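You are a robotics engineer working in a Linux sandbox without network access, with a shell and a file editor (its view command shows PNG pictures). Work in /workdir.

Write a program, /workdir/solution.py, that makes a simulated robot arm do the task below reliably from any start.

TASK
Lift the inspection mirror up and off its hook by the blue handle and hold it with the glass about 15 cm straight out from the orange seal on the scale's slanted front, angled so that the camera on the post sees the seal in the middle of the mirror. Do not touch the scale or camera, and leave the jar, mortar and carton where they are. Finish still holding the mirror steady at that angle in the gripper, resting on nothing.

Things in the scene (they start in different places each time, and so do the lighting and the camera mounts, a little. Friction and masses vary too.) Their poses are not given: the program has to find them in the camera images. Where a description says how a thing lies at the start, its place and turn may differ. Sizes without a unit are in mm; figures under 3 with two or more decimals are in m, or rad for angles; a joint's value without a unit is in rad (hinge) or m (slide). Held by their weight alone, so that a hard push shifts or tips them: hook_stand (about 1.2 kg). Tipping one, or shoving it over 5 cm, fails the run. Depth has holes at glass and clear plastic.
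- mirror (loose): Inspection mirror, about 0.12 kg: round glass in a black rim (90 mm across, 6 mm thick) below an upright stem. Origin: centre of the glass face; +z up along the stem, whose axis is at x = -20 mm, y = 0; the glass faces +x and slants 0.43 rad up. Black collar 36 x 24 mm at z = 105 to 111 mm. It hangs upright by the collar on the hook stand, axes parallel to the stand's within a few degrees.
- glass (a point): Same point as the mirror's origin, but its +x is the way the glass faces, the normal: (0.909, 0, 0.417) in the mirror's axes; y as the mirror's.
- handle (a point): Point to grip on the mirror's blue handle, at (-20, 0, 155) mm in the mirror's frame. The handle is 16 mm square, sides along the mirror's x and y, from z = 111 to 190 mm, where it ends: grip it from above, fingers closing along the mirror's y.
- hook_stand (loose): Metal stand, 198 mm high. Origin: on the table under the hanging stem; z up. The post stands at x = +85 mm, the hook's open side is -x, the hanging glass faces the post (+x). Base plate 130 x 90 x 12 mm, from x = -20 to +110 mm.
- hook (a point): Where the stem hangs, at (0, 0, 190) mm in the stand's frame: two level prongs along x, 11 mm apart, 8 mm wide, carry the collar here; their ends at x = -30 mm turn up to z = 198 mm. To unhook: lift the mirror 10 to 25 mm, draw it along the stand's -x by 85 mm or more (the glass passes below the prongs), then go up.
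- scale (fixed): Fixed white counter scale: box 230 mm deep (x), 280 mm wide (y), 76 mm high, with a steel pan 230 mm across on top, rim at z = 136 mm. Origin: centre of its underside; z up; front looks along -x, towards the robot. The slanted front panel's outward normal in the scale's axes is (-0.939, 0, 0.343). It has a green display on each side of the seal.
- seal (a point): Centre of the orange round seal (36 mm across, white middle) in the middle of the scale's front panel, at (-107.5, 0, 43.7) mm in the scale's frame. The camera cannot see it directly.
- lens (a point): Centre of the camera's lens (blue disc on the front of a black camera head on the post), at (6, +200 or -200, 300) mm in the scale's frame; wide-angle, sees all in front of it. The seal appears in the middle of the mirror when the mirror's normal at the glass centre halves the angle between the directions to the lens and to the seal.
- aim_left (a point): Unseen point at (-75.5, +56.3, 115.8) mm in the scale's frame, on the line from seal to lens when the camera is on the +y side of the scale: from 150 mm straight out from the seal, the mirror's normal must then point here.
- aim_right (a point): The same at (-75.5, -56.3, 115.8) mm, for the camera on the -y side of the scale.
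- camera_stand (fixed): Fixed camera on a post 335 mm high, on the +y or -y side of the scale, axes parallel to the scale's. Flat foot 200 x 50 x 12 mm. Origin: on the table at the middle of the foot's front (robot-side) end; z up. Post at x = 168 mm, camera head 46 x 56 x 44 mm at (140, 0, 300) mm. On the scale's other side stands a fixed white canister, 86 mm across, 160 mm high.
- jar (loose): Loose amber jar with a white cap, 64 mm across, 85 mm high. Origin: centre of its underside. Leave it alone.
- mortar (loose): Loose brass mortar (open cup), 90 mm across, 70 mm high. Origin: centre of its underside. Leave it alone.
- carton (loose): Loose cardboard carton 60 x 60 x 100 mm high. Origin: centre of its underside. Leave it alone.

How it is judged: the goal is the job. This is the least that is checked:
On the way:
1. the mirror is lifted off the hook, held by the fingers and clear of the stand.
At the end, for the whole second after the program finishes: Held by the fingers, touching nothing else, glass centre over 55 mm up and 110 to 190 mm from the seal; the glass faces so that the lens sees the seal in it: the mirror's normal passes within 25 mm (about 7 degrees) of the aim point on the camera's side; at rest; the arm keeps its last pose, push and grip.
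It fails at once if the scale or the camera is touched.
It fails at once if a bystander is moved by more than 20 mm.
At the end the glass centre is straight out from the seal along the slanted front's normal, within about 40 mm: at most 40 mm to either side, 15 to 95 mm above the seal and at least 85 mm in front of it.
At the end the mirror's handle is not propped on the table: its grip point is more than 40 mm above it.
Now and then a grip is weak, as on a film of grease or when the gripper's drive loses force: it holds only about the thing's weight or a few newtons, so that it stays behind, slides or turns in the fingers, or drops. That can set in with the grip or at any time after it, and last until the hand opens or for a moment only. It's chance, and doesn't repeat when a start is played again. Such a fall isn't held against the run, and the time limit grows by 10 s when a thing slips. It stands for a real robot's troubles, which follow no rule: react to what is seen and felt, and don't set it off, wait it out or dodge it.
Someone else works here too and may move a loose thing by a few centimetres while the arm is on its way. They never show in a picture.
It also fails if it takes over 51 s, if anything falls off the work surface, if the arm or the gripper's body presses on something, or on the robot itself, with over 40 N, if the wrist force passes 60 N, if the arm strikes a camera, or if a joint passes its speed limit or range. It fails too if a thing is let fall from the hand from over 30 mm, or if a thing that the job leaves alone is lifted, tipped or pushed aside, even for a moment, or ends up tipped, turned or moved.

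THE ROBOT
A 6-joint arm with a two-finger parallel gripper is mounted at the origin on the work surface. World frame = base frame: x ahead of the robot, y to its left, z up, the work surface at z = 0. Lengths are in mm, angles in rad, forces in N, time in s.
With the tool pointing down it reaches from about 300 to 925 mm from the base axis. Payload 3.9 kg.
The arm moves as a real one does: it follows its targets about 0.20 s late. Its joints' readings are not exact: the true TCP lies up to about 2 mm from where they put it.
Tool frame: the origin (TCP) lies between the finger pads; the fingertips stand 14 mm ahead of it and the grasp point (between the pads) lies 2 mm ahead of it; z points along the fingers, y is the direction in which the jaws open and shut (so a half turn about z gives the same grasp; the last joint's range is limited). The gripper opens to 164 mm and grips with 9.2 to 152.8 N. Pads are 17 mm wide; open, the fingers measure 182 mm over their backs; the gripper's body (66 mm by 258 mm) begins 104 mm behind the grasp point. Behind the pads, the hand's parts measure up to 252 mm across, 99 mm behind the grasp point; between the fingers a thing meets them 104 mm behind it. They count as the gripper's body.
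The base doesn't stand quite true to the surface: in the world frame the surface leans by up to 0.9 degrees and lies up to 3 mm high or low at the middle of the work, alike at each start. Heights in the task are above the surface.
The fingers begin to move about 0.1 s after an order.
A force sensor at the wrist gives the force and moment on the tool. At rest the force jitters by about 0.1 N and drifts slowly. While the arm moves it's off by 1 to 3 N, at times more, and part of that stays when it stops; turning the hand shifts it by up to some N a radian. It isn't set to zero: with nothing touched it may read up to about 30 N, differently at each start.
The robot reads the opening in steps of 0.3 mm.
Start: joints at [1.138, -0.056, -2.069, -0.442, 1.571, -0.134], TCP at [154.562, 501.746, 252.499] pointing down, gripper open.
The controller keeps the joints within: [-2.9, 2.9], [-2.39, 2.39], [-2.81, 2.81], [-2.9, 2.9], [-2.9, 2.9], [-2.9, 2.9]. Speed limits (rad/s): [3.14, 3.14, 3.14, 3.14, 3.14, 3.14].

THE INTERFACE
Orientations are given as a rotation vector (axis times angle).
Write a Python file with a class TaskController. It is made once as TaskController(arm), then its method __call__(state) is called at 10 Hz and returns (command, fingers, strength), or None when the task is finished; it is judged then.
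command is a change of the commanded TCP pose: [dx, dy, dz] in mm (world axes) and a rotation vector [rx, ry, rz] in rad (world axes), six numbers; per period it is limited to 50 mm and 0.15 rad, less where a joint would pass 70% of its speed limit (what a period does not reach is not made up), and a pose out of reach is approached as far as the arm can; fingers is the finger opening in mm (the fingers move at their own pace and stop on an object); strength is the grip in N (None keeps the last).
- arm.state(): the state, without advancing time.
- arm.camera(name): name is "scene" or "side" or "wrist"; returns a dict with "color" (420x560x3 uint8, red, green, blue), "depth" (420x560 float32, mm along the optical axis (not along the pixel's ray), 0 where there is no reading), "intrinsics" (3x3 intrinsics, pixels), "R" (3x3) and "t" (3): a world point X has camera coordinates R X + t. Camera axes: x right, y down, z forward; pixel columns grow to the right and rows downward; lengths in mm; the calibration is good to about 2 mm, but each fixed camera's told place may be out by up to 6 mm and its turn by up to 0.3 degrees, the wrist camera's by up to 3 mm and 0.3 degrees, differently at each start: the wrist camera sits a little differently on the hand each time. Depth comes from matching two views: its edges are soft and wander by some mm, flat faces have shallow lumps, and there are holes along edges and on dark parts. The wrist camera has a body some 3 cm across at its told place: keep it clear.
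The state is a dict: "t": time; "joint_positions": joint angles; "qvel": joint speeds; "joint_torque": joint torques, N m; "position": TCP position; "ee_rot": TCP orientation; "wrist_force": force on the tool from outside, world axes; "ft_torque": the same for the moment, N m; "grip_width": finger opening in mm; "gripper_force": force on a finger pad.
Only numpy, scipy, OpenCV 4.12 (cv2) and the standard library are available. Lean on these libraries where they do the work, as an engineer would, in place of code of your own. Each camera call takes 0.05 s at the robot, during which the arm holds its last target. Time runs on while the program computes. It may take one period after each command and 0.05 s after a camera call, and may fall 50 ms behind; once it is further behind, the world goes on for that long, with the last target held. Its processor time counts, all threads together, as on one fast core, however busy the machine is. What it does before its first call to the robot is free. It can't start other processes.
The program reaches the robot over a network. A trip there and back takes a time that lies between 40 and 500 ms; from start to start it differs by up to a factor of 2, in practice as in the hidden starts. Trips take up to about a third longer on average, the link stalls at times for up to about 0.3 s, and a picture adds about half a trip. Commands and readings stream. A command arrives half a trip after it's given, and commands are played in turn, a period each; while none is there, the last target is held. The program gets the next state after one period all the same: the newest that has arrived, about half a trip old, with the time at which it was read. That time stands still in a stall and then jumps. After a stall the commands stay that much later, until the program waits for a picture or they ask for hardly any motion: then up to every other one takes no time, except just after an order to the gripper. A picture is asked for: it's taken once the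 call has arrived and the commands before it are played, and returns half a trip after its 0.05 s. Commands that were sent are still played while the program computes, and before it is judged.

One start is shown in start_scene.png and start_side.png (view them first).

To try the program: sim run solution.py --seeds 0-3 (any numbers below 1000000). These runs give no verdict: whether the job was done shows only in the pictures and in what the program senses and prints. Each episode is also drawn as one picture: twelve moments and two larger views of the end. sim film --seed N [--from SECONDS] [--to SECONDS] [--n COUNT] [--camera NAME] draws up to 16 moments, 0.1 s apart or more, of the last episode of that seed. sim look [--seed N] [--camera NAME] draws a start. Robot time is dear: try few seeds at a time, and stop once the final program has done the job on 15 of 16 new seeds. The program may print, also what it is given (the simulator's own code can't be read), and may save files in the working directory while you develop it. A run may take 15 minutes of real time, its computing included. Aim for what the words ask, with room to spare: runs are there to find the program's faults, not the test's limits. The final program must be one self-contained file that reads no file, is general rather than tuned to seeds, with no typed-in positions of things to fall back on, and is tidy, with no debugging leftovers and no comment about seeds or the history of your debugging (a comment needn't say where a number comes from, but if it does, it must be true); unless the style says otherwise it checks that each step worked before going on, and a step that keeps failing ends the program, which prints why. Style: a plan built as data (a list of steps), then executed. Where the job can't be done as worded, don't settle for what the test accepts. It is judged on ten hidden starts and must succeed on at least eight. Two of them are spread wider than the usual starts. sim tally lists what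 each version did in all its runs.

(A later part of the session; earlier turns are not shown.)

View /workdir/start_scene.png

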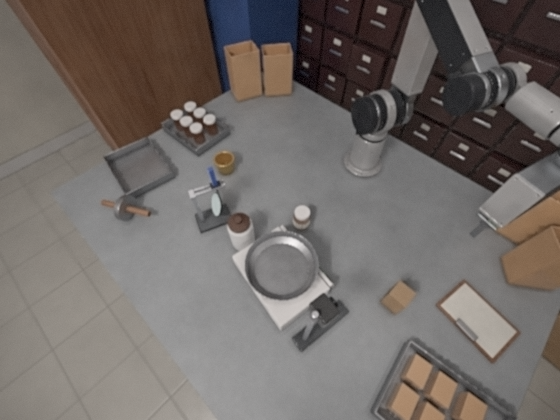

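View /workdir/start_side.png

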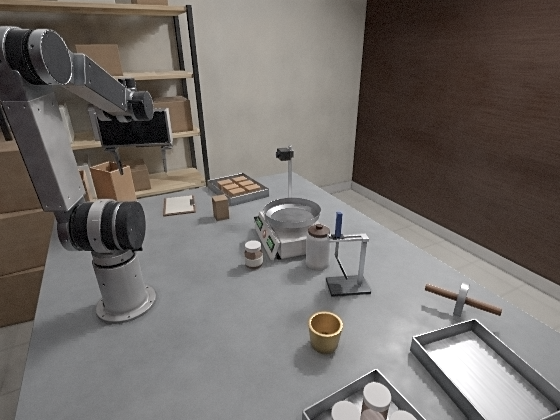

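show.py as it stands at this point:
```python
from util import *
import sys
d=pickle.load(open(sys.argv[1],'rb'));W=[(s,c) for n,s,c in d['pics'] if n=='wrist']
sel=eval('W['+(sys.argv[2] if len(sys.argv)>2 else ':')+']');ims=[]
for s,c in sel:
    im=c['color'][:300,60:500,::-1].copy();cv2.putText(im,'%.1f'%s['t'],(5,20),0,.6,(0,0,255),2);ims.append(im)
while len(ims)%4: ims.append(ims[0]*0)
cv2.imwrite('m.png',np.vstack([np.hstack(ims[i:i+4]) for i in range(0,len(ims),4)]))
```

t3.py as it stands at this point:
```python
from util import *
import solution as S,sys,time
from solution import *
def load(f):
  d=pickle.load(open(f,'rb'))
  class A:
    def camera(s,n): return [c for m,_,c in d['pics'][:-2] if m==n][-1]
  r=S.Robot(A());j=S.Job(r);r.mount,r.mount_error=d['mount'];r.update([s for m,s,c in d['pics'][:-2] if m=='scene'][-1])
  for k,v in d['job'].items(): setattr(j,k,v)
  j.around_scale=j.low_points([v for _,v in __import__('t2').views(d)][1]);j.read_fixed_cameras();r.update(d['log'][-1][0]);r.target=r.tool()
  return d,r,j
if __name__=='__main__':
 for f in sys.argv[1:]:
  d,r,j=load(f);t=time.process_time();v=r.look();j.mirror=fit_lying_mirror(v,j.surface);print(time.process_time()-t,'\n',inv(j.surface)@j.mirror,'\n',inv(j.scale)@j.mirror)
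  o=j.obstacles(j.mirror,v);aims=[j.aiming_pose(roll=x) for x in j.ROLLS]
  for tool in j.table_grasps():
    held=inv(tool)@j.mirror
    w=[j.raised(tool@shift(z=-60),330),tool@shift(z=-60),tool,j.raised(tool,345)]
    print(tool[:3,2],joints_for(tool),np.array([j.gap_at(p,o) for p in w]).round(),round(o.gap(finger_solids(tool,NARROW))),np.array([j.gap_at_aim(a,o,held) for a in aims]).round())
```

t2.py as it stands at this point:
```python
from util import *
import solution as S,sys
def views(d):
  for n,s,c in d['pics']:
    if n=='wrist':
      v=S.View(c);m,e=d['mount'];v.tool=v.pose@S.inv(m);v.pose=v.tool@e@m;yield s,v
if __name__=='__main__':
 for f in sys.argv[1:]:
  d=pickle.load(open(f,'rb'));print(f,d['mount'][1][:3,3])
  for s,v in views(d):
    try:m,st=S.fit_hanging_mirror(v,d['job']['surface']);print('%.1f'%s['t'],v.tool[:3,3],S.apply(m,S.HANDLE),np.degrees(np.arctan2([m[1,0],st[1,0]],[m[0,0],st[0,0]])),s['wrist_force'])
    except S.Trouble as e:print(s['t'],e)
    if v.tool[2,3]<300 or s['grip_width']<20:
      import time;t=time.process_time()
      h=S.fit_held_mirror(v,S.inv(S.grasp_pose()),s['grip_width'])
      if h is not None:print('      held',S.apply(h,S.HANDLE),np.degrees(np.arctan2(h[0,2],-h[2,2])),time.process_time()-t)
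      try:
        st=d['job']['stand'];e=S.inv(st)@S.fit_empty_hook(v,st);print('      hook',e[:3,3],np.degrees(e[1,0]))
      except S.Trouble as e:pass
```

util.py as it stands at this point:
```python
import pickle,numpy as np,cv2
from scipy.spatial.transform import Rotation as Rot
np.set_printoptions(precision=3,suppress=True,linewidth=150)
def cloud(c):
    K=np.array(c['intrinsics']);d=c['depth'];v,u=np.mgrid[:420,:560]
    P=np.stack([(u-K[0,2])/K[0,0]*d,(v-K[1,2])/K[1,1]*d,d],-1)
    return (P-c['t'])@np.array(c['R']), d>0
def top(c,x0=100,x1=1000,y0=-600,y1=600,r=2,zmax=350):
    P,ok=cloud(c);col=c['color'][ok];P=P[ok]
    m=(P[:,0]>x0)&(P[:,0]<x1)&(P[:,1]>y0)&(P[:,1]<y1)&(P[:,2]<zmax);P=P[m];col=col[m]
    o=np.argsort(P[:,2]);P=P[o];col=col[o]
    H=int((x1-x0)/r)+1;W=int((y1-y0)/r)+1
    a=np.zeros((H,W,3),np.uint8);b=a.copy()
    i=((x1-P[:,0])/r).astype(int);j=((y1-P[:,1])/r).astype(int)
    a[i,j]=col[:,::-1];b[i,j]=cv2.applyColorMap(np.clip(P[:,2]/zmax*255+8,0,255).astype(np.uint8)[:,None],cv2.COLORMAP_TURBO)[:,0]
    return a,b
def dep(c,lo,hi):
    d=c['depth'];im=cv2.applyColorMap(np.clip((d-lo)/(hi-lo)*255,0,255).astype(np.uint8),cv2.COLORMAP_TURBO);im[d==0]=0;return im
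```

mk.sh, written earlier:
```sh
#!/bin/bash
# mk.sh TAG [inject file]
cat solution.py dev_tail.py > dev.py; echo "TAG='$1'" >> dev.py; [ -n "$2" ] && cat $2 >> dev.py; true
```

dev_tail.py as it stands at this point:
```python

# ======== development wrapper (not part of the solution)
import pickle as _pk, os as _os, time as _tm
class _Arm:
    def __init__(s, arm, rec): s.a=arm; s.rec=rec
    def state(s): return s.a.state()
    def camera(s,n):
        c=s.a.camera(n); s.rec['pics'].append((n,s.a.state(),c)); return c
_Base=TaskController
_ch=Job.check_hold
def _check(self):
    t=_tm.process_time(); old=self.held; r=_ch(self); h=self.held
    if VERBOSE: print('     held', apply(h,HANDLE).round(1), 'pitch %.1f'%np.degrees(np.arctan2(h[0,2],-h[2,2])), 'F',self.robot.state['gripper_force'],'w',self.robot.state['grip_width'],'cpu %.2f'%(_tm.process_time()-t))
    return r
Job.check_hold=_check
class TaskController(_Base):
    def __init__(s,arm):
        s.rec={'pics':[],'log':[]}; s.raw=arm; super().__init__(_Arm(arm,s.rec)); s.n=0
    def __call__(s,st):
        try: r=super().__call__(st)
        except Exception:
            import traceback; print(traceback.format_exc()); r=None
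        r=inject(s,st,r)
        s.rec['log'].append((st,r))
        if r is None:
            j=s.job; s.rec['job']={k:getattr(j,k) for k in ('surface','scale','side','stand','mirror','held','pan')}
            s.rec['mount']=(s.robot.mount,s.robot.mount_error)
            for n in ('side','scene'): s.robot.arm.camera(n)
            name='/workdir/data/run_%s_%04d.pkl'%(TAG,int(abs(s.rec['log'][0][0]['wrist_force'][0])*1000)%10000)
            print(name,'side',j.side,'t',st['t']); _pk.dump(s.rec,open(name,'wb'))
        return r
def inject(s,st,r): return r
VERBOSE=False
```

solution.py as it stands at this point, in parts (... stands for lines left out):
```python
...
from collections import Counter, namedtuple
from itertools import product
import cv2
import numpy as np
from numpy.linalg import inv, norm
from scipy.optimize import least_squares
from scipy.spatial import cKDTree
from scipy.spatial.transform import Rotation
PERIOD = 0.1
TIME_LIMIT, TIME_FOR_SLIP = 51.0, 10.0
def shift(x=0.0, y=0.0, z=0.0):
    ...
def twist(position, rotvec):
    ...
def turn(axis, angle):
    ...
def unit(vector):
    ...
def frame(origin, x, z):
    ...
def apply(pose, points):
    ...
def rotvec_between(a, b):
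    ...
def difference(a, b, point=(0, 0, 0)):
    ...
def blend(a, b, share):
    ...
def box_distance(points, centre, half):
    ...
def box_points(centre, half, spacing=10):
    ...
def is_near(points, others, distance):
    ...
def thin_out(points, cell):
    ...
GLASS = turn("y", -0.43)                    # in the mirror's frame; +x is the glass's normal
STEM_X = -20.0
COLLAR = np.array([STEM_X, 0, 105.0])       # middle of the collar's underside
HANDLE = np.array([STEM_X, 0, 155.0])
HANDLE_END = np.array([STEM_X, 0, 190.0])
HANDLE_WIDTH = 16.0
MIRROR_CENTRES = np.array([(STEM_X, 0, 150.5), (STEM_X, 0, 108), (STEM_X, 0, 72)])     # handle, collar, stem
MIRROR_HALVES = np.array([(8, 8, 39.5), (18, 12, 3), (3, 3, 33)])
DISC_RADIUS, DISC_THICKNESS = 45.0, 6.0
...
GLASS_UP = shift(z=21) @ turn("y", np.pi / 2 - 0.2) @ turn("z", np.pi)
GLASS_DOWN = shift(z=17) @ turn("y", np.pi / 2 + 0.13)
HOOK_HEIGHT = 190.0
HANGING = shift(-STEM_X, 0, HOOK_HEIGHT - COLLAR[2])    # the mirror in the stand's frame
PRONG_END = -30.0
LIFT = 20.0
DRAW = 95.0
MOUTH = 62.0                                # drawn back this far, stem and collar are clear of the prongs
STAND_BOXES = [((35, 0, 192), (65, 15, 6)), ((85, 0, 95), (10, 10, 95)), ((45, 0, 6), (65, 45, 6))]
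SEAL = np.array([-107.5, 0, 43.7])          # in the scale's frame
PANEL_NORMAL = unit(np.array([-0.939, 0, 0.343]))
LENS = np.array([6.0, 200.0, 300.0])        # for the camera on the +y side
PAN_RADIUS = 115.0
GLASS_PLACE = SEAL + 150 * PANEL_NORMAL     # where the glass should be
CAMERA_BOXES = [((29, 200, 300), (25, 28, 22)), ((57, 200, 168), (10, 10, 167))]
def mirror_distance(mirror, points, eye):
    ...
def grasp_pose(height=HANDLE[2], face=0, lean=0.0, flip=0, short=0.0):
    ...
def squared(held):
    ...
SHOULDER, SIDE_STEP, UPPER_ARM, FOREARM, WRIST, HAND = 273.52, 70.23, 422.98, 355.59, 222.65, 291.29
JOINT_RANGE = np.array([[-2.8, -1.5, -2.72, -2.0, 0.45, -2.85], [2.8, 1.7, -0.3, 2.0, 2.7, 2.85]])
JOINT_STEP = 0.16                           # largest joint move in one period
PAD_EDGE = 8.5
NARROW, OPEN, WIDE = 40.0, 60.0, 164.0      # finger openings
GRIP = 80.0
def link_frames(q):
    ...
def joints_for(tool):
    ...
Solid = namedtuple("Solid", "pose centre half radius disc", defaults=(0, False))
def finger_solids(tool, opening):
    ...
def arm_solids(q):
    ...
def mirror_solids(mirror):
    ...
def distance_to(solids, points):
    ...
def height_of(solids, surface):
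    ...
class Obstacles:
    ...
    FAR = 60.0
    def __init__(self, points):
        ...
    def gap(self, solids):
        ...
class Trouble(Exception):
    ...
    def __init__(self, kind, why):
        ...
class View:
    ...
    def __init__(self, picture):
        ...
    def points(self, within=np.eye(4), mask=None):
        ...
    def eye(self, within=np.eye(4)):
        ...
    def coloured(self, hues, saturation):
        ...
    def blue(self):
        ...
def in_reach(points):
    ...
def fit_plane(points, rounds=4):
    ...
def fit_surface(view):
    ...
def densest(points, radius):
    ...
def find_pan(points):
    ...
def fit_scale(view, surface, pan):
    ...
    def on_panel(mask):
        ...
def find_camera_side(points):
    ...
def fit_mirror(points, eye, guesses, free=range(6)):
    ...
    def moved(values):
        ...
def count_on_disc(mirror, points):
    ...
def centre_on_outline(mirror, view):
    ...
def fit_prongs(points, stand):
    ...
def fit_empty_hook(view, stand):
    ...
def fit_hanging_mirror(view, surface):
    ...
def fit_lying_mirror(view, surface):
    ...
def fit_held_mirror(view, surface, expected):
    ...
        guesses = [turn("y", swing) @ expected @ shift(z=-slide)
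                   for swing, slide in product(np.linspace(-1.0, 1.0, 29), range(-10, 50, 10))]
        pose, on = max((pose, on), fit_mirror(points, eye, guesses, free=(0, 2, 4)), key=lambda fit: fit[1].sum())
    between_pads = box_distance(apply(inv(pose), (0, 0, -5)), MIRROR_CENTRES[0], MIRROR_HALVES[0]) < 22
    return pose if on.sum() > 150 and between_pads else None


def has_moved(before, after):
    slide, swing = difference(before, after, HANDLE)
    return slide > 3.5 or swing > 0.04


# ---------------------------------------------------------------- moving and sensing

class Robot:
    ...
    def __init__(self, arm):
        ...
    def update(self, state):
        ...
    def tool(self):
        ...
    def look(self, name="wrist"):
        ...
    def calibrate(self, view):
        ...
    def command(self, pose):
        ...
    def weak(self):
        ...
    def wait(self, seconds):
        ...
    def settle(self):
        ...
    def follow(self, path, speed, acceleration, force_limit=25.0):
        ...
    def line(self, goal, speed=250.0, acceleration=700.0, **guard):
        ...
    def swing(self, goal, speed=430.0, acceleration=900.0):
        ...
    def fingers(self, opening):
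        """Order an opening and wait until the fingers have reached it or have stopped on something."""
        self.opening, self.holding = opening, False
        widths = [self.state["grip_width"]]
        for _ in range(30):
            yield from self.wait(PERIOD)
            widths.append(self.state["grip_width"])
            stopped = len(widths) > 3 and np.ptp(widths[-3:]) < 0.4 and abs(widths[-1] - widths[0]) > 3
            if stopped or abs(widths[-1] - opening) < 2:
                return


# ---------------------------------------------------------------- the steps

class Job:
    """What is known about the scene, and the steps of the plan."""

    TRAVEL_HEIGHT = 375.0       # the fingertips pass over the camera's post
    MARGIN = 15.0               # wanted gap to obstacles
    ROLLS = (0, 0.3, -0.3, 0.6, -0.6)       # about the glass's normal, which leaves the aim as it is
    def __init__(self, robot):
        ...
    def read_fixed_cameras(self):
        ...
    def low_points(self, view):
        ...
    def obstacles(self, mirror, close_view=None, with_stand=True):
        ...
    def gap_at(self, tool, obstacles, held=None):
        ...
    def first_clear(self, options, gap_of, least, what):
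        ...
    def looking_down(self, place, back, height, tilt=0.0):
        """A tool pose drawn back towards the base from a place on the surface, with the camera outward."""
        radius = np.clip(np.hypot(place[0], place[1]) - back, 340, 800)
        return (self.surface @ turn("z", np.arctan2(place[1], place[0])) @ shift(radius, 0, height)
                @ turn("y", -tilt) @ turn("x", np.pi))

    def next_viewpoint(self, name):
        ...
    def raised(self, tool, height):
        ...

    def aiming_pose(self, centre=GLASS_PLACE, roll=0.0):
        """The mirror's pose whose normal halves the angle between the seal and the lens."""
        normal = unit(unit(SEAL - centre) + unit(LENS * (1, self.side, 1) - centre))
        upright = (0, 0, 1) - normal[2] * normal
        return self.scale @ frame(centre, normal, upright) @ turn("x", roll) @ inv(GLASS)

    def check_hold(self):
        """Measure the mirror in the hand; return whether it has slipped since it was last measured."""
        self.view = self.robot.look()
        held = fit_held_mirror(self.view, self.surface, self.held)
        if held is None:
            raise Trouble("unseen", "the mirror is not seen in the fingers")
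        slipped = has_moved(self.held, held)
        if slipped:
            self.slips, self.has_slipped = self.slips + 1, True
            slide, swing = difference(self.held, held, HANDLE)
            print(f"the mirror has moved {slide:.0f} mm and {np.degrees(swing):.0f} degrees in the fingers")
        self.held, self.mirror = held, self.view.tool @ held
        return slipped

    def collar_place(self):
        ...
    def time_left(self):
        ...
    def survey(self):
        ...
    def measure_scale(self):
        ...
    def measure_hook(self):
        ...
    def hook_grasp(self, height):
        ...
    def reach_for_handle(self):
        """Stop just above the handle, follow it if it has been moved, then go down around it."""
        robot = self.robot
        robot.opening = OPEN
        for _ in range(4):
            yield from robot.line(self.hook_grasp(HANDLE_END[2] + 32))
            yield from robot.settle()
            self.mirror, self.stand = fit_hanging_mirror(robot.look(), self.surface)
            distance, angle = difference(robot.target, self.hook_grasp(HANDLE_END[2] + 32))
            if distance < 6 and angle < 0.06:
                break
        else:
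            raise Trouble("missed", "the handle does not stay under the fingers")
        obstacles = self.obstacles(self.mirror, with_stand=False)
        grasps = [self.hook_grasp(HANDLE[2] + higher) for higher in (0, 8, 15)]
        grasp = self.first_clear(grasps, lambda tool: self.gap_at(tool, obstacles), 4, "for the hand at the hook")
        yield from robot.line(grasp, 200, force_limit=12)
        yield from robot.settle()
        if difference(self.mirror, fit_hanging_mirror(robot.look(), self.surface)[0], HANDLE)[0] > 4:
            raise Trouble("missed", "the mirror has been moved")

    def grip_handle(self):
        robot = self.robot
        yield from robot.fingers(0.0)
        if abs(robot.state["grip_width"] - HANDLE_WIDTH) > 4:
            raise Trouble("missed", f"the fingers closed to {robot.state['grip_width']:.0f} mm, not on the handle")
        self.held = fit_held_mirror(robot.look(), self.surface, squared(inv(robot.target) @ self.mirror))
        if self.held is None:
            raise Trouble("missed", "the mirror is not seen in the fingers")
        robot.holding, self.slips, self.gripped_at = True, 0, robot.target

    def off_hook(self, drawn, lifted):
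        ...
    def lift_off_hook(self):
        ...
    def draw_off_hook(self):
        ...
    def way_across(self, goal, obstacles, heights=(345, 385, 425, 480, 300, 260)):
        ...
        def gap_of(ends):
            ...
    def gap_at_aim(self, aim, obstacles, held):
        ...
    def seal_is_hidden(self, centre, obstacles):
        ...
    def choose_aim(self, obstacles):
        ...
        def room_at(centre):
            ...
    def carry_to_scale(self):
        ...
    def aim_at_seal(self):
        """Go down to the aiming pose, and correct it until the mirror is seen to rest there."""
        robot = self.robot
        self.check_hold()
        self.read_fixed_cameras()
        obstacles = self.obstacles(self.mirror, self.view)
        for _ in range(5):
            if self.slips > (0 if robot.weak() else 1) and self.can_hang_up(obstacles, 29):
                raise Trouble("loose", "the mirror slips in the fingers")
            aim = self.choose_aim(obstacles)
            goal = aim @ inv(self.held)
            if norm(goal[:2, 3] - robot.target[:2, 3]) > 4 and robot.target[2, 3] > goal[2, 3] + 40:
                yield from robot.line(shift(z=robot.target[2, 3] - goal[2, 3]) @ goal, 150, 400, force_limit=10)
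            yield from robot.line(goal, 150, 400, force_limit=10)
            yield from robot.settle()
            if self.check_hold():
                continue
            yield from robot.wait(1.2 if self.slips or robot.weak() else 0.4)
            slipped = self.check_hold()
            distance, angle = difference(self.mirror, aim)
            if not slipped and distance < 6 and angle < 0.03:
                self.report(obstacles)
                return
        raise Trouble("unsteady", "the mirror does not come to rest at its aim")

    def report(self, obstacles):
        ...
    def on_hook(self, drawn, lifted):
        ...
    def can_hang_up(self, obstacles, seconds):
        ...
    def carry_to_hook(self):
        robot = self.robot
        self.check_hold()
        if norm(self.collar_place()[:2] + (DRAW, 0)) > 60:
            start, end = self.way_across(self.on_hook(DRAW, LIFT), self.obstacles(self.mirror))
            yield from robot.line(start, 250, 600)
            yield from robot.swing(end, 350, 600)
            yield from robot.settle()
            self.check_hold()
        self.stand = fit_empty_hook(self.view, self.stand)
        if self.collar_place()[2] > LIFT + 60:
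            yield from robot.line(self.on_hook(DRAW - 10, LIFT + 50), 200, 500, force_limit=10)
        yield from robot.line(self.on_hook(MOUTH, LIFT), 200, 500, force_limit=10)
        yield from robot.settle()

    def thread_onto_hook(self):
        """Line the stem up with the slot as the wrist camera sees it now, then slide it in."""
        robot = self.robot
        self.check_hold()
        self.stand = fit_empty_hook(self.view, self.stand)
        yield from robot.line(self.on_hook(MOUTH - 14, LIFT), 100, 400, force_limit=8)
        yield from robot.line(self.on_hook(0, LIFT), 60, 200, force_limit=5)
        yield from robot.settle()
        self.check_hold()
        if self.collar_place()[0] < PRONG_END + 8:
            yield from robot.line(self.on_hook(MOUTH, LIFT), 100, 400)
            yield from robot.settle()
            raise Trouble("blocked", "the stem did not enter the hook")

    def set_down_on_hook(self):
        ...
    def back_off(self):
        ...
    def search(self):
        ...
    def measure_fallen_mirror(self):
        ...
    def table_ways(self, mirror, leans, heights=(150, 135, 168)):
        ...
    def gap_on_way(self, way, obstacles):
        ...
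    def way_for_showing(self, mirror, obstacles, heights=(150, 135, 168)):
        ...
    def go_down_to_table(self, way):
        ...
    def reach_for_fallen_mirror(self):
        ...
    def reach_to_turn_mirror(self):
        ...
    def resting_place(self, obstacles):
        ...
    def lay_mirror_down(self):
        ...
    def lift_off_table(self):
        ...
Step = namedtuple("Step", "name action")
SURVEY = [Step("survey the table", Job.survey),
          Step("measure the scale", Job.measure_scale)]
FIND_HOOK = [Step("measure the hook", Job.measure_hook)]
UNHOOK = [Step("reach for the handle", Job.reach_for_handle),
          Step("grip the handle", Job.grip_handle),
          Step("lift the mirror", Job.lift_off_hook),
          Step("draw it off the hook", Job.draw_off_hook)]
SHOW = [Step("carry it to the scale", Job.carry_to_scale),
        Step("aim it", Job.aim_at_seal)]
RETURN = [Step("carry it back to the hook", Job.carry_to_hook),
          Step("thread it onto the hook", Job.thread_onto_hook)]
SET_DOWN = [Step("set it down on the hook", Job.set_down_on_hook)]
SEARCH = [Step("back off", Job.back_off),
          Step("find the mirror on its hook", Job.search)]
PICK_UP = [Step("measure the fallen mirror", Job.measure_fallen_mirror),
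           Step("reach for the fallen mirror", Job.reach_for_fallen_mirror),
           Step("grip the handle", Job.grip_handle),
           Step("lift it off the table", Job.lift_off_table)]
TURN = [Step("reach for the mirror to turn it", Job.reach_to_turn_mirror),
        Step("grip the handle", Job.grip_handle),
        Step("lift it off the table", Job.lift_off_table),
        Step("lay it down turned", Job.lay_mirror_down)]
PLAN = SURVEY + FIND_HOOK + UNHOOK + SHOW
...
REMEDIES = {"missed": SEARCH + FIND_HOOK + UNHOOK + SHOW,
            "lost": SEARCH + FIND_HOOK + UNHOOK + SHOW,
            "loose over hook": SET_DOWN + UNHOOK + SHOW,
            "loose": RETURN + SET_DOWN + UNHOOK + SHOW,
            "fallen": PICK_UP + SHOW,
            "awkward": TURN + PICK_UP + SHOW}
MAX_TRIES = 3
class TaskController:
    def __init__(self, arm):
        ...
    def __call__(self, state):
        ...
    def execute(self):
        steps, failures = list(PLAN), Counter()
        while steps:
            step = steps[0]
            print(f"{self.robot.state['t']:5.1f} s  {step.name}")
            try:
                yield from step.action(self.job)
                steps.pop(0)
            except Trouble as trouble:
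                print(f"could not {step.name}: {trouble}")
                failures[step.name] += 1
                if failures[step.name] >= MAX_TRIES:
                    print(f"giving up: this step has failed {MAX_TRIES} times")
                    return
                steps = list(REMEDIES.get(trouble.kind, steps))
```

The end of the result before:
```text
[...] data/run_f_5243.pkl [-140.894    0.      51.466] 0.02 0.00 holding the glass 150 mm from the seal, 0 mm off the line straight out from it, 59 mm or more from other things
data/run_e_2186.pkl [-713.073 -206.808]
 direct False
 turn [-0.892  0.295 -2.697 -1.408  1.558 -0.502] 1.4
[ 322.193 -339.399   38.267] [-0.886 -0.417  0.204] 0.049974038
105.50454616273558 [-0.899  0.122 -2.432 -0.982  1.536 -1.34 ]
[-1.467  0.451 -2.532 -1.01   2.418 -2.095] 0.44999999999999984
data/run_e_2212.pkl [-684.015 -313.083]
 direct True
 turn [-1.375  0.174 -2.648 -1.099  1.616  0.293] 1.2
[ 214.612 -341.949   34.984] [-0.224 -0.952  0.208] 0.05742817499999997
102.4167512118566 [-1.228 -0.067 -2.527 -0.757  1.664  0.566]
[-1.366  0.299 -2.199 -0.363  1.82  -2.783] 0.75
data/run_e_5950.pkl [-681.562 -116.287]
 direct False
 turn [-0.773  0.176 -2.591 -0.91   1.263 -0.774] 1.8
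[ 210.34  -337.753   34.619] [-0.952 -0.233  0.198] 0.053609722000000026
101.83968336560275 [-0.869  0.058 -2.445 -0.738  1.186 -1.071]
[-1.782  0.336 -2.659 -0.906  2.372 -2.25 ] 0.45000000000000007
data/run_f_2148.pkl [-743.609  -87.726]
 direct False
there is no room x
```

```bash
cd /workdir; ./mk.sh g inj_drop.py; echo "N0,DUR,WID=27,4,30" >> dev.py;  sim run dev.py --seeds 13-15 | grep -v -e 'survey' -e 'measure the scale'
```

```text
seed 13: ran (37.63 s, 0.81 s of it while the program computed)
  peaks (forces smoothed over 0.04 s; joint_speed as a share of its limit): {'wrist_N': 2.1, 'joint_speed': 0.38}
  printed:
      3.3 s  measure the hook
      5.8 s  reach for the handle
      9.2 s  grip the handle
     10.1 s  lift the mirror
     11.4 s  draw it off the hook
    could not draw it off the hook: the mirror is not seen in the fingers
     13.3 s  draw it off the hook
    could not draw it off the hook: the handle has left the fingers
     14.2 s  back off
     16.1 s  find the mirror on its hook
    could not find the mirror on its hook: it has fallen
     17.8 s  measure the fallen mirror
     20.0 s  reach for the fallen mirror
     24.6 s  grip the handle
     25.3 s  lift it off the table
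     26.5 s  carry it to the scale
     33.3 s  aim it
    holding the glass 173 mm from the seal, 23 mm off the line straight out from it, 20 mm or more from other things
    /workdir/data/run_g_2212.pkl side -1 t 35.9667
seed 14: ran (50.63 s, 0.65 s of it while the program computed)
  peaks (forces smoothed over 0.04 s; joint_speed as a share of its limit): {'wrist_N': 4.57, 'joint_speed': 0.46}
  printed:
      3.4 s  measure the hook
      5.3 s  reach for the handle
      8.1 s  grip the handle
      9.0 s  lift the mirror
     10.3 s  draw it off the hook
    could not draw it off the hook: the mirror is not seen in the fingers
     12.2 s  draw it off the hook
    could not draw it off the hook: the handle has left the fingers
     13.0 s  back off
     14.8 s  find the mirror on its hook
    could not find the mirror on its hook: it has fallen
     16.4 s  measure the fallen mirror
     18.2 s  reach for the fallen mirror
    could not reach for the fallen mirror: no grasp of it as it lies lets the arm reach the aiming pose
     18.2 s  reach for the mirror to turn it
     22.9 s  grip the handle
     23.5 s  lift it off the table
     24.7 s  lay it down turned
     30.2 s  measure the fallen mirror
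     32.3 s  reach for the fallen mirror
     38.1 s  grip the handle
     38.7 s  lift it off the table
     39.9 s  carry it to the scale
     46.3 s  aim it
    holding the glass 150 mm from the seal, 0 mm off the line straight out from it, 60 mm or more from other things
    /workdir/data/run_g_5950.pkl side 1 t 48.9
seed 15: ran (26.53 s, 0.48 s of it while the program computed)
  peaks (forces smoothed over 0.04 s; joint_speed as a share of its limit): {'wrist_N': 2.28, 'joint_speed': 0.31}
  printed:
      3.7 s  measure the hook
      5.6 s  reach for the handle
      8.6 s  grip the handle
      9.2 s  lift the mirror
    the mirror has moved 19 mm and 0 degrees in the fingers
    could not lift the mirror: the mirror rose 0 mm of 20
     10.7 s  set it down on the hook
     11.4 s  reach for the handle
     13.8 s  grip the handle
     14.7 s  lift the mirror
     15.9 s  draw it off the hook
     17.8 s  carry it to the scale
     21.6 s  aim it
    holding the glass 150 mm from the seal, 0 mm off the line straight out from it, 60 mm or more from other things
    /workdir/data/run_g_2186.pkl side 1 t 24.8
seed 13 drawn, picture: /workdir/pics/film_30_13.png
seed 14 drawn, picture: /workdir/pics/film_30_14.png
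seed 15 drawn, picture: /workdir/pics/film_30_15.png
3 run
```

View /workdir/pics/film_30_13.png

```bash
cd /workdir; sim film --seed 14 --from 19 --to 49 --n 16 --camera side; python3 show.py data/run_g_5950.pkl 6:
```

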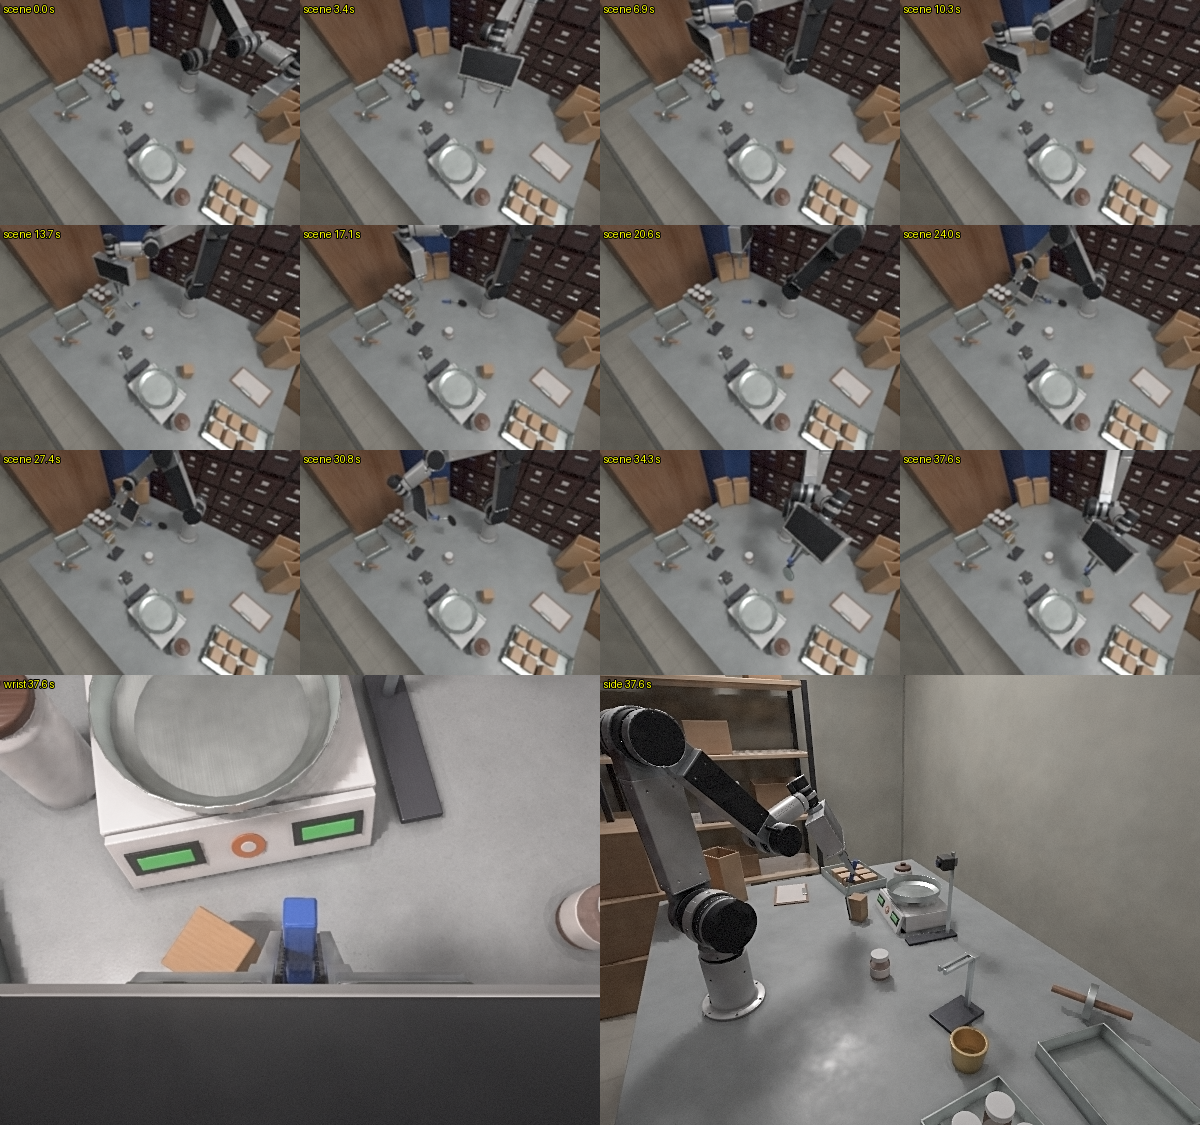

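```text
picture: /workdir/pics/part_0_14.png
```

View /workdir/pics/part_0_14.png

View /workdir/m.png

```bash
cd /workdir; cat > t7.py <<'E'
from t3 import *
from t2 import views
for f in sys.argv[1:]:
  d=pickle.load(open(f,'rb'));sf=d['job']['surface'];m=None;h=None;print(f)
  for s,v in views(d):
    if s['t']<15: continue
    if s['grip_width']>30:
      try:m=fit_lying_mirror(v,sf);h=None
      except Trouble:pass
    elif m is not None:
      if h is None: h=squared(inv(v.tool)@m);print('  predicted',apply(h,HANDLE),np.degrees(np.arctan2(h[0,2],-h[2,2])))
      h=fit_held_mirror(v,sf,h);print('  ',s['t'],apply(h,HANDLE),np.degrees(np.arctan2(h[0,2],-h[2,2])))
E
python3 t7.py data/run_g_2212.pkl data/run_g_5950.pkl; python3 -c "
from util import *
for f in ('g_2186',):
  d=pickle.load(open(f'data/run_{f}.pkl','rb'));p=-1;print(f,end=' ')
  for s,r in d['log']:
    if abs(s['gripper_force']-p)>3: p=s['gripper_force'];print('%.1f:%.0f'%(s['t'],p),end=' ')
"
```

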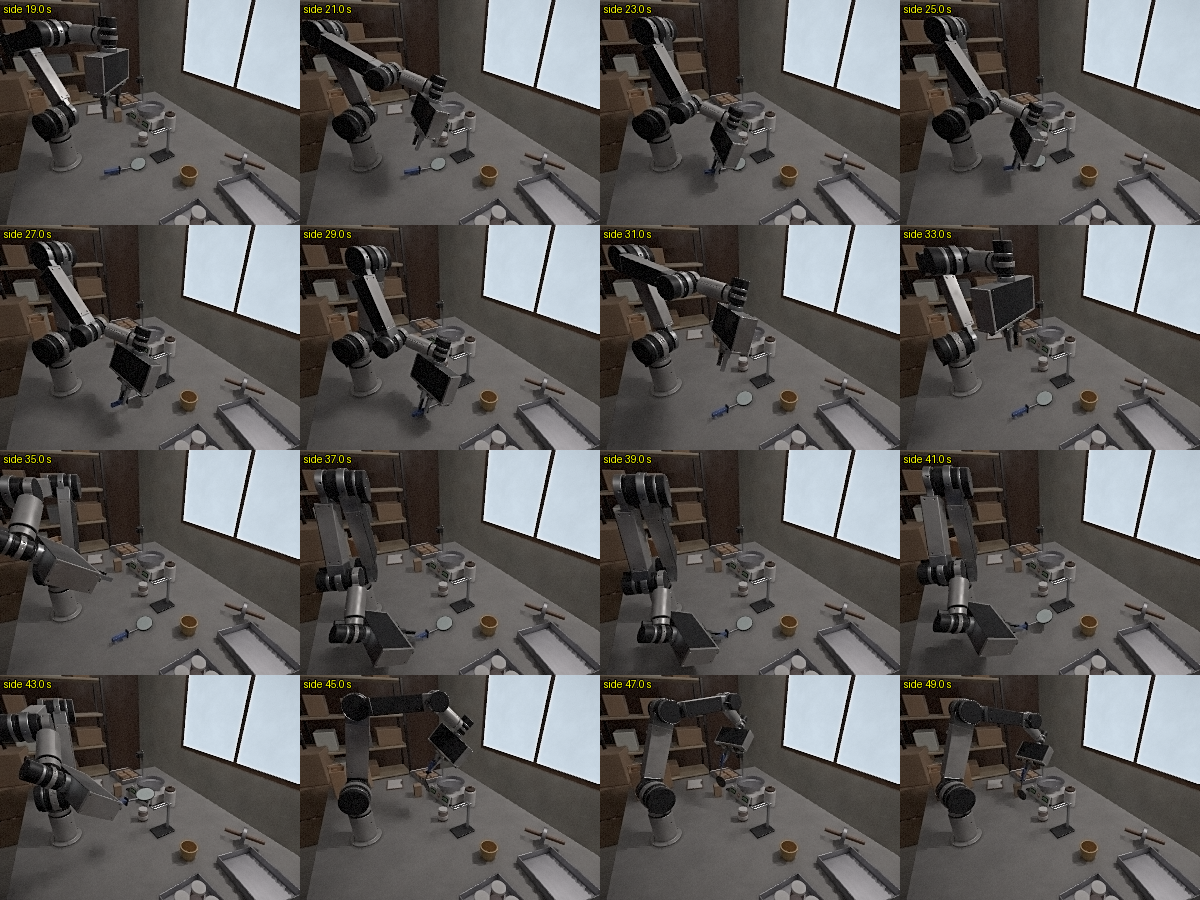

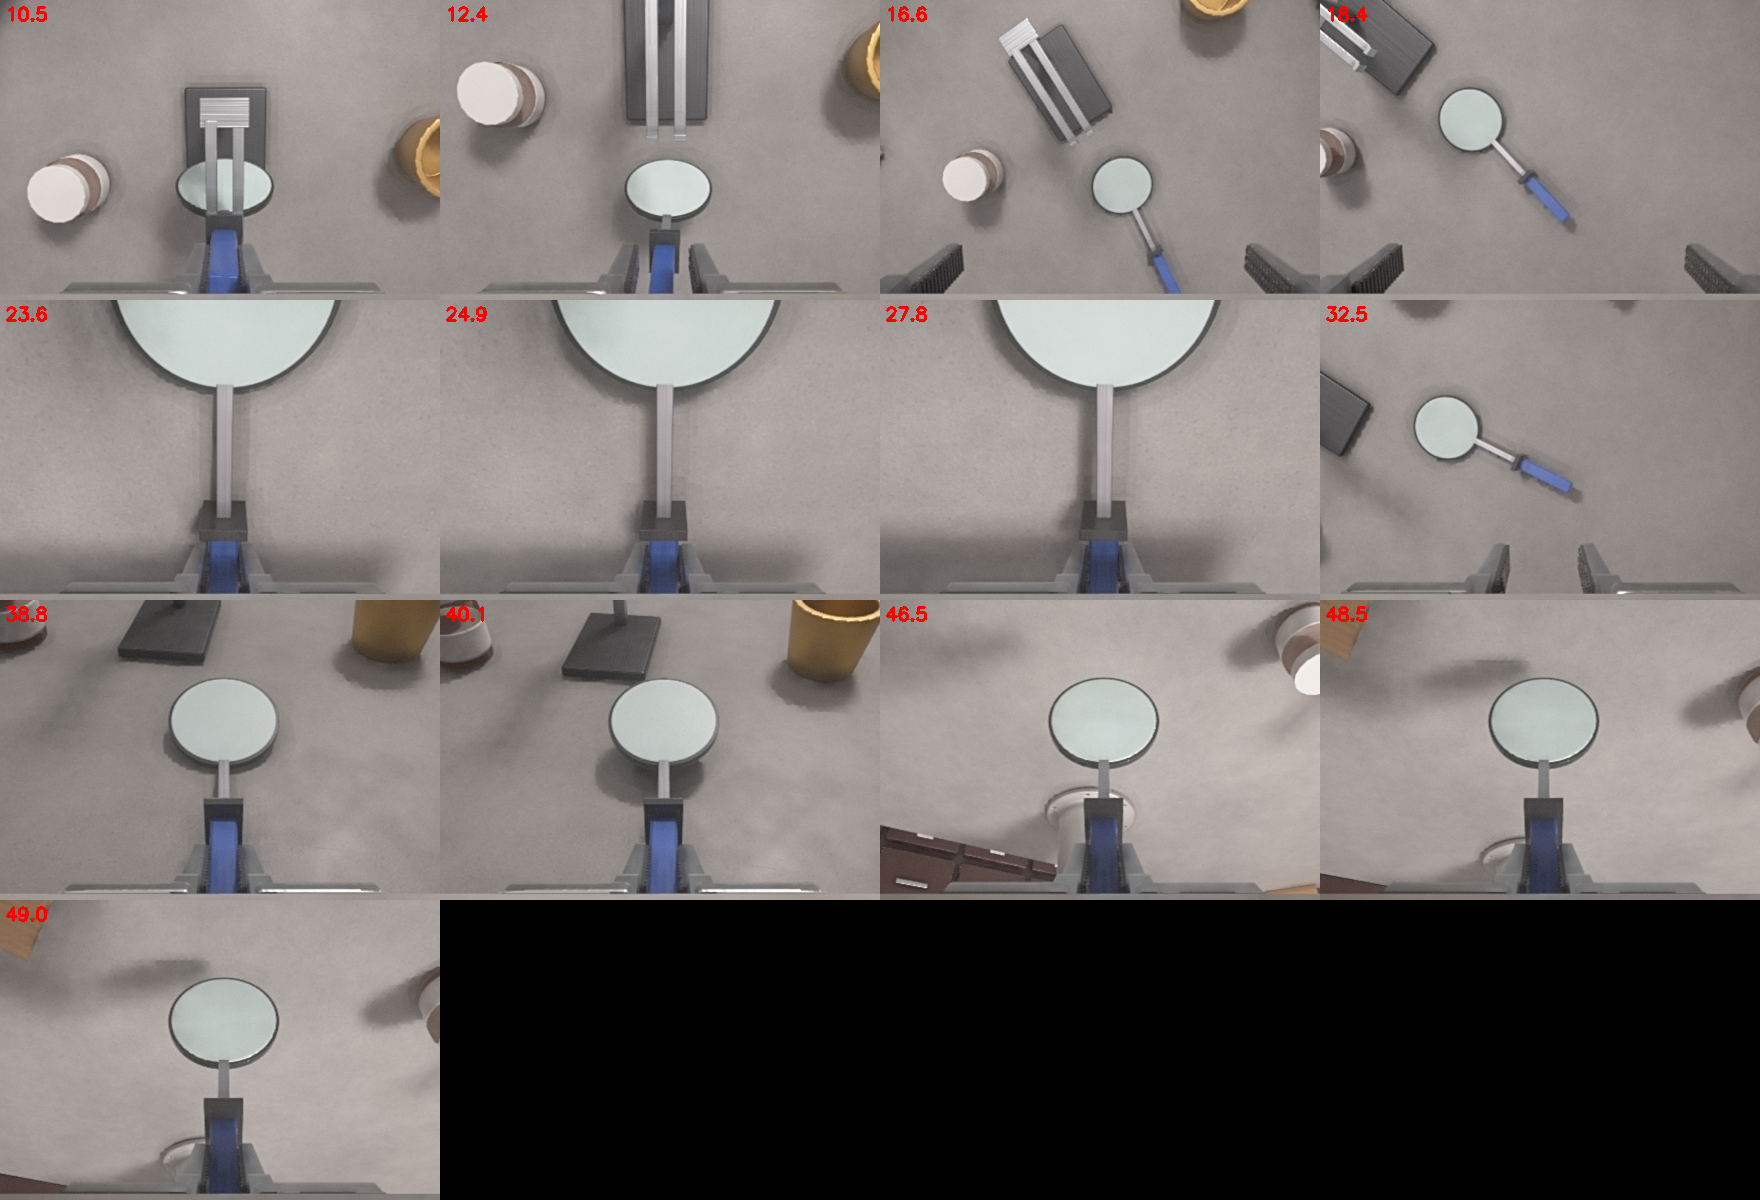

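```text
data/run_g_2212.pkl
  predicted [3.595 0.    1.381] 43.003584359152164
   25.475 [5.945 0.    1.118] 43.58726560896216
   26.6 [5.953 0.    1.351] 43.20211364566654
   33.5417 [5.74  0.    1.177] 43.50931414971832
   35.5083 [5.856 0.    1.22 ] 42.96445523262249
   36.0833 [5.795 0.    1.219] 43.310757386872275
data/run_g_5950.pkl
  predicted [-19.434  -0.      6.71 ] -103.10646661580884
   23.6417 [-19.087  -0.      8.186] -103.18163715020616
   24.875 [-19.185  -0.      7.987] -102.9351392942131
   27.7833 [-18.999  -0.      8.038] -103.00928636102081
  predicted [-2.384 -0.    -2.464] -25.75100049366832
   38.8417 [-6.098 -0.    -5.372] -25.39423943125703
   40.075 [-6.218 -0.    -5.661] -25.153100585032956
   46.45 [-6.118 -0.    -5.811] -25.29088071740702
   48.5 [-6.213 -0.    -5.578] -25.40234941119957
   49.0333 [-6.129 -0.    -5.528] -25.387246112125794
g_2186 9.7:3 14.5:80
```

```bash
cd /workdir; python3 - <<'E'
s=open('solution.py').read()
def rep(a,b,n=1):
    global s
    assert s.count(a)==n,(s.count(a),a)
    s=s.replace(a,b)
def between(a,b,new):
    global s
    i=s.index(a);j=s.index(b,i) if b else len(s)
    s=s[:i]+new+s[j:]
between("        widths = [self.state","# ---------------------------------------------------------------- the steps",'''        readings = {self.state["t"]: self.state["grip_width"]}      # by time, as a stalled link repeats them
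        for _ in range(30):
            yield from self.wait(PERIOD)
            readings[self.state["t"]] = self.state["grip_width"]
            widths = list(readings.values())
            stopped = len(widths) > 3 and np.ptp(widths[-3:]) < 0.4 and abs(widths[-1] - widths[0]) > 3
            if stopped or abs(widths[-1] - opening) < 2:
                return


''')
rep("""def has_moved(before, after):
    slide, swing = difference(before, after, HANDLE)
    return slide > 3.5 or swing > 0.04""","""def has_moved(before, after, tolerance=3.5):
    slide, swing = difference(before, after, HANDLE)
    return max(slide, 90 * swing) > tolerance""")
rep("def check_hold(self):","def check_hold(self, tolerance=3.5):")
rep("has_moved(self.held, held)","has_moved(self.held, held, tolerance)")
rep("""            yield from robot.wait(1.2 if self.slips or robot.weak() else 0.4)
            slipped = self.check_hold()
            distance, angle = difference(self.mirror, aim)
            if not slipped and distance < 6 and angle < 0.03:
""","""            was_weak = robot.weak()
            yield from robot.wait(1.2 if self.slips or was_weak else 0.4)
            steady = not self.check_hold(tolerance=1.6) and robot.weak() == was_weak
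            distance, angle = difference(self.mirror, aim)
            if steady and distance < 5 and angle < 0.025:
""")
rep("""        yield from robot.line(self.on_hook(MOUTH, LIFT), 200, 500, force_limit=10)
        yield from robot.settle()

""","""
""")
rep("""        robot = self.robot
        self.check_hold()
        self.stand = fit_empty_hook(self.view, self.stand)
        yield from robot.line(self.on_hook(MOUTH - 14""","""        robot = self.robot
        yield from robot.line(self.on_hook(MOUTH, LIFT), 200, 500, force_limit=10)
        yield from robot.settle()
        self.check_hold()
        self.stand = fit_empty_hook(self.view, self.stand)
        yield from robot.line(self.on_hook(MOUTH - 14""")
rep("""            yield from robot.line(self.on_hook(MOUTH, LIFT), 100, 400)
            yield from robot.settle()
""","")
rep("- back, 340, 800)","- back, 340 + 100 * tilt, 800)")
rep("""        steps, failures = list(PLAN), Counter()
""","""        steps, failures, pause = list(PLAN), Counter(), 0.0
""")
rep("""                yield from step.action(self.job)
                steps.pop(0)
""","""                yield from self.robot.wait(pause)
                yield from step.action(self.job)
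                steps, pause = steps[1:], 0.0
""")
rep("""                steps = list(REMEDIES.get(trouble.kind, steps))
""","""                steps, pause = (REMEDIES[trouble.kind], 0.0) if trouble.kind in REMEDIES else (steps, 0.4)
""")
rep("list(PLAN), Counter()","PLAN, Counter()")
open('solution.py','w').write(s)
E
sed -i 's/def _check(self):/def _check(self,**k):/; s/r=_ch(self);/r=_ch(self,**k);/' dev_tail.py
cat > t8.py <<'E'
from t3 import *
from t2 import views
import glob
for f in sorted(glob.glob('data/run_[b-g]*')):
  d,r,j=load(f)
  for i in (1,2): d['pics'].insert(-2,d['pics'][i])
  r.update(d['log'][0][0]);b=j.read_fixed_cameras();P=apply(inv(j.scale)@j.surface,j.seen)
  lr=[int(np.sum(box_distance(P,(30,s*200,285),(50,50,50))<0)) for s in (1,-1)]
  hb=b[(b[:,2]>190)&(b[:,2]<272)];h=densest(hb,30)
  v=[v for _,v in views(d)][1];g=(v.coloured((42,85),55)&v.solid).sum();sat=np.median(v.hsv[v.coloured((42,85),55),1])
  o=v.points(j.scale,v.coloured((0,20),75)&v.solid);o=(norm(o-SEAL,axis=1)<32).sum()
  F=np.array([s['wrist_force'] for s,_ in d['log']]);T=np.array([s['t'] for s,_ in d['log']])
  dev=lambda a,b:max(norm(F[k:k+15]-F[k],axis=1).max() for k in np.nonzero((T>a)&(T<b))[0])
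  lowblue=len(densest(b[(b[:,2]>4)&(b[:,2]<180)],45))
  print(f[9:15],lr,'handle',len(h),len(hb),'lowblue',lowblue,'green',g,sat,'orange',o,'F %.1f %.1f'%(dev(7,11),dev(0,99)),'scale',j.scale[:2,3].round(),np.degrees(j.scale[1,0]).round(),'stand',j.stand[:2,3].round(),np.degrees(np.arctan2(j.stand[1,0],j.stand[0,0])).round(),'panerr',norm(j.pan[:2]-j.scale[:2,3]).round())
v=View(d['pics'][1][2]);P=v.points();P=P[(P[:,2]>300)&(P[:,2]<700)&(P[:,0]<-200)&(abs(P[:,1])<400)];print(np.percentile(P[:,0],[1,50,99]) if len(P) else None)
E
python3 t8.py
```

```text
b_0156 [189, 0] handle 53 60 lowblue 0 green 1147 95.0 orange 294 F 4.6 6.1 scale [658. 165.] 7.0 stand [ 587. -142.] -20.0 panerr 10.0
b_0353 [0, 192] handle 134 164 lowblue 0 green 1016 86.0 orange 260 F 2.3 5.5 scale [698. 155.] -11.0 stand [ 583. -193.] 20.0 panerr 14.0
b_0748 [0, 230] handle 78 104 lowblue 0 green 897 82.0 orange 223 F 4.9 5.9 scale [720. 193.] -11.0 stand [ 606. -217.] 4.0 panerr 5.0
b_1419 [0, 170] handle 115 162 lowblue 0 green 1057 78.0 orange 253 F 5.0 6.6 scale [664. 259.] 11.0 stand [ 578. -285.] -33.0 panerr 4.0
b_2180 [146, 0] handle 148 215 lowblue 0 green 1014 90.0 orange 276 F 4.5 6.8 scale [657. 213.] -6.0 stand [ 532. -314.] -3.0 panerr 4.0
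b_2574 [0, 249] handle 95 126 lowblue 2 green 951 88.0 orange 291 F 4.2 6.9 scale [704.  73.] -7.0 stand [ 465. -332.] 26.0 panerr 5.0
b_4345 [0, 177] handle 136 189 lowblue 0 green 980 82.0 orange 261 F 4.2 6.2 scale [692. 188.] 2.0 stand [ 644. -176.] 23.0 panerr 8.0
b_4898 [160, 0] handle 64 81 lowblue 0 green 1082 92.0 orange 259 F 3.7 6.5 scale [663. 203.] -4.0 stand [ 522. -141.] -16.0 panerr 13.0
c_3045 [0, 209] handle 116 137 lowblue 0 green 1024 90.0 orange 248 F 4.8 6.3 scale [694. 197.] -9.0 stand [ 599. -169.] 8.0 panerr 6.0
c_4833 [172, 0] handle 38 43 lowblue 0 green 997 79.0 orange 264 F 3.8 6.8 scale [670. 139.] 7.0 stand [ 486. -278.] -21.0 panerr 11.0
d_3643 [0, 190] handle 100 146 lowblue 1 green 1037 84.0 orange 246 F 3.8 7.1 scale [691. 126.] -8.0 stand [ 449. -249.] -7.0 panerr 2.0
d_7211 [169, 0] handle 104 121 lowblue 0 green 1119 95.0 orange 282 F 3.8 5.7 scale [656.  75.] -12.0 stand [ 465. -205.] -2.0 panerr 4.0
e_2186 [158, 0] handle 151 190 lowblue 0 green 799 73.0 orange 218 F 3.8 4.9 scale [740.  58.] -12.0 stand [ 556. -212.] 9.0 panerr 10.0
e_2212 [0, 179] handle 170 236 lowblue 1 green 968 78.0 orange 231 F 3.8 7.2 scale [715. 234.] -6.0 stand [ 505. -348.] 12.0 panerr 3.0
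e_5950 [185, 0] handle 114 161 lowblue 3 green 772 71.0 orange 224 F 3.0 5.7 scale [656. 218.] 9.0 stand [ 482. -210.] 4.0 panerr 4.0
f_2148 [155, 0] handle 143 203 lowblue 2 green 1119 95.0 orange 297 F 3.6 6.1 scale [748.  39.] -4.0 stand [ 524. -204.] 1.0 panerr 9.0
f_5243 [0, 170] handle 93 145 lowblue 2 green 917 80.0 orange 233 F 4.6 6.2 scale [684. 246.] -5.0 stand [ 659. -123.] 22.0 panerr 9.0
g_2186 [158, 0] handle 151 190 lowblue 0 green 799 73.0 orange 218 F 3.2 4.9 scale [740.  58.] -12.0 stand [ 556. -212.] 8.0 panerr 10.0
g_2212 [0, 179] handle 170 236 lowblue 1 green 968 78.0 orange 231 F 4.4 7.2 scale [715. 234.] -6.0 stand [ 505. -347.] 11.0 panerr 3.0
g_5950 [185, 0] handle 114 161 lowblue 3 green 772 71.0 orange 224 F 4.0 8.3 scale [656. 218.] 9.0 stand [ 482. -210.] 4.0 panerr 4.0
[-909.199 -882.942 -872.73 ]
```

```bash
cd /workdir; cat > t9.py <<'E'
from t3 import *
from t2 import views
import glob
for f in sorted(glob.glob('data/run_[b-f]*')):
  d=pickle.load(open(f,'rb'));j=d['job'];V=[v for _,v in views(d)];out=[]
  for v in V[2:4]:
    P=apply(inv(j['stand'])@v.pose,v.rays*v.depth[:,None]);m=v.solid&(abs(P[:,2]-275)<3)&(norm(P[:,:2],axis=1)<7)
    rest=v.coloured((102,126),0)&(v.depth>300)&(P[:,2]<190)
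    out.append((np.percentile(v.hsv[m,1],[10,50]) if m.any() else None,np.median(v.hsv[m,0]),[int((v.hsv[rest,1]>t).sum()) for t in (50,65,80)]))
  v=V[1];P=apply(inv(j['scale'])@v.pose,v.rays*v.depth[:,None]);m=v.solid&(abs(P[:,2]-44)<28)&(abs(P[:,1])<140)&(abs(P[:,0]+107)<30)
  print(f[9:15],out,[int((v.coloured((42,85),t)&m).sum()) for t in (25,40,55)],[int((v.coloured((0,20),t)&m&(norm(P-SEAL,axis=1)<32)).sum()) for t in (40,55,75)])
E
python3 t9.py 2>&1 | grep -v -i warn
```

```text
b_0156 [(array([119.8, 129. ]), np.float64(113.0), [0, 0, 0]), (array([116.4, 126. ]), np.float64(113.0), [0, 0, 0])] [1324, 1239, 1147] [452, 362, 294]
b_0353 [(array([126., 132.]), np.float64(114.0), [8, 3, 0]), (array([114., 123.]), np.float64(114.0), [0, 0, 0])] [1188, 1100, 1016] [412, 336, 260]
b_0748 [(array([109., 118.]), np.float64(113.0), [3, 0, 0]), (array([ 98., 105.]), np.float64(114.0), [0, 0, 0])] [1128, 1011, 897] [345, 281, 223]
b_1419 [(array([108., 116.]), np.float64(113.0), [0, 0, 0]), (array([113., 119.]), np.float64(113.0), [1, 0, 0])] [1303, 1184, 1057] [376, 309, 253]
b_2180 [(array([120., 130.]), np.float64(113.0), [7, 0, 0]), (array([117., 125.]), np.float64(114.0), [0, 0, 0])] [1151, 1089, 1014] [418, 346, 276]
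b_2574 [(array([126.9, 141.5]), np.float64(113.0), [6, 3, 0]), (array([133., 143.]), np.float64(113.0), [5, 0, 0])] [1155, 1058, 951] [459, 368, 291]
b_4345 [(array([115., 124.]), np.float64(113.0), [28, 18, 7]), (array([115., 121.]), np.float64(113.0), [1, 0, 0])] [1201, 1101, 980] [441, 342, 261]
b_4898 [(array([114., 121.]), np.float64(114.0), [0, 0, 0]), (array([104., 109.]), np.float64(115.0), [0, 0, 0])] [1191, 1156, 1082] [378, 310, 259]
c_3045 [(array([115., 125.]), np.float64(112.0), [2, 0, 0]), (array([113., 122.]), np.float64(113.0), [0, 0, 0])] [1162, 1112, 1024] [348, 296, 248]
c_4833 [(array([ 95. , 108.5]), np.float64(114.0), [7, 1, 0]), (array([ 92., 104.]), np.float64(114.0), [0, 0, 0])] [1172, 1122, 997] [421, 339, 264]
d_3643 [(array([128.6, 135. ]), np.float64(113.0), [11, 5, 0]), (array([131., 137.]), np.float64(113.0), [0, 0, 0])] [1291, 1149, 1037] [410, 322, 246]
d_7211 [(array([133., 142.]), np.float64(113.0), [10, 3, 0]), (array([124., 130.]), np.float64(113.0), [21, 9, 2])] [1282, 1210, 1119] [419, 347, 282]
e_2186 [(array([122., 129.]), np.float64(113.0), [1, 0, 0]), (array([124., 131.]), np.float64(113.0), [0, 0, 0])] [1126, 1016, 799] [382, 297, 218]
e_2212 [(array([109., 119.]), np.float64(113.0), [0, 0, 0]), (array([ 94., 102.]), np.float64(114.0), [0, 0, 0])] [1174, 1076, 968] [389, 306, 231]
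e_5950 [(array([119., 130.]), np.float64(112.0), [1, 0, 0]), (array([119.8, 129. ]), np.float64(113.0), [4, 0, 0])] [1089, 1000, 772] [403, 307, 224]
f_2148 [(array([122., 130.]), np.float64(113.0), [4, 2, 1]), (array([118., 124.]), np.float64(113.0), [0, 0, 0])] [1295, 1216, 1119] [434, 361, 297]
f_5243 [(array([118.6, 128. ]), np.float64(113.0), [1, 0, 0]), (array([106., 113.]), np.float64(114.0), [1, 0, 0])] [1186, 1040, 917] [383, 308, 233]
```

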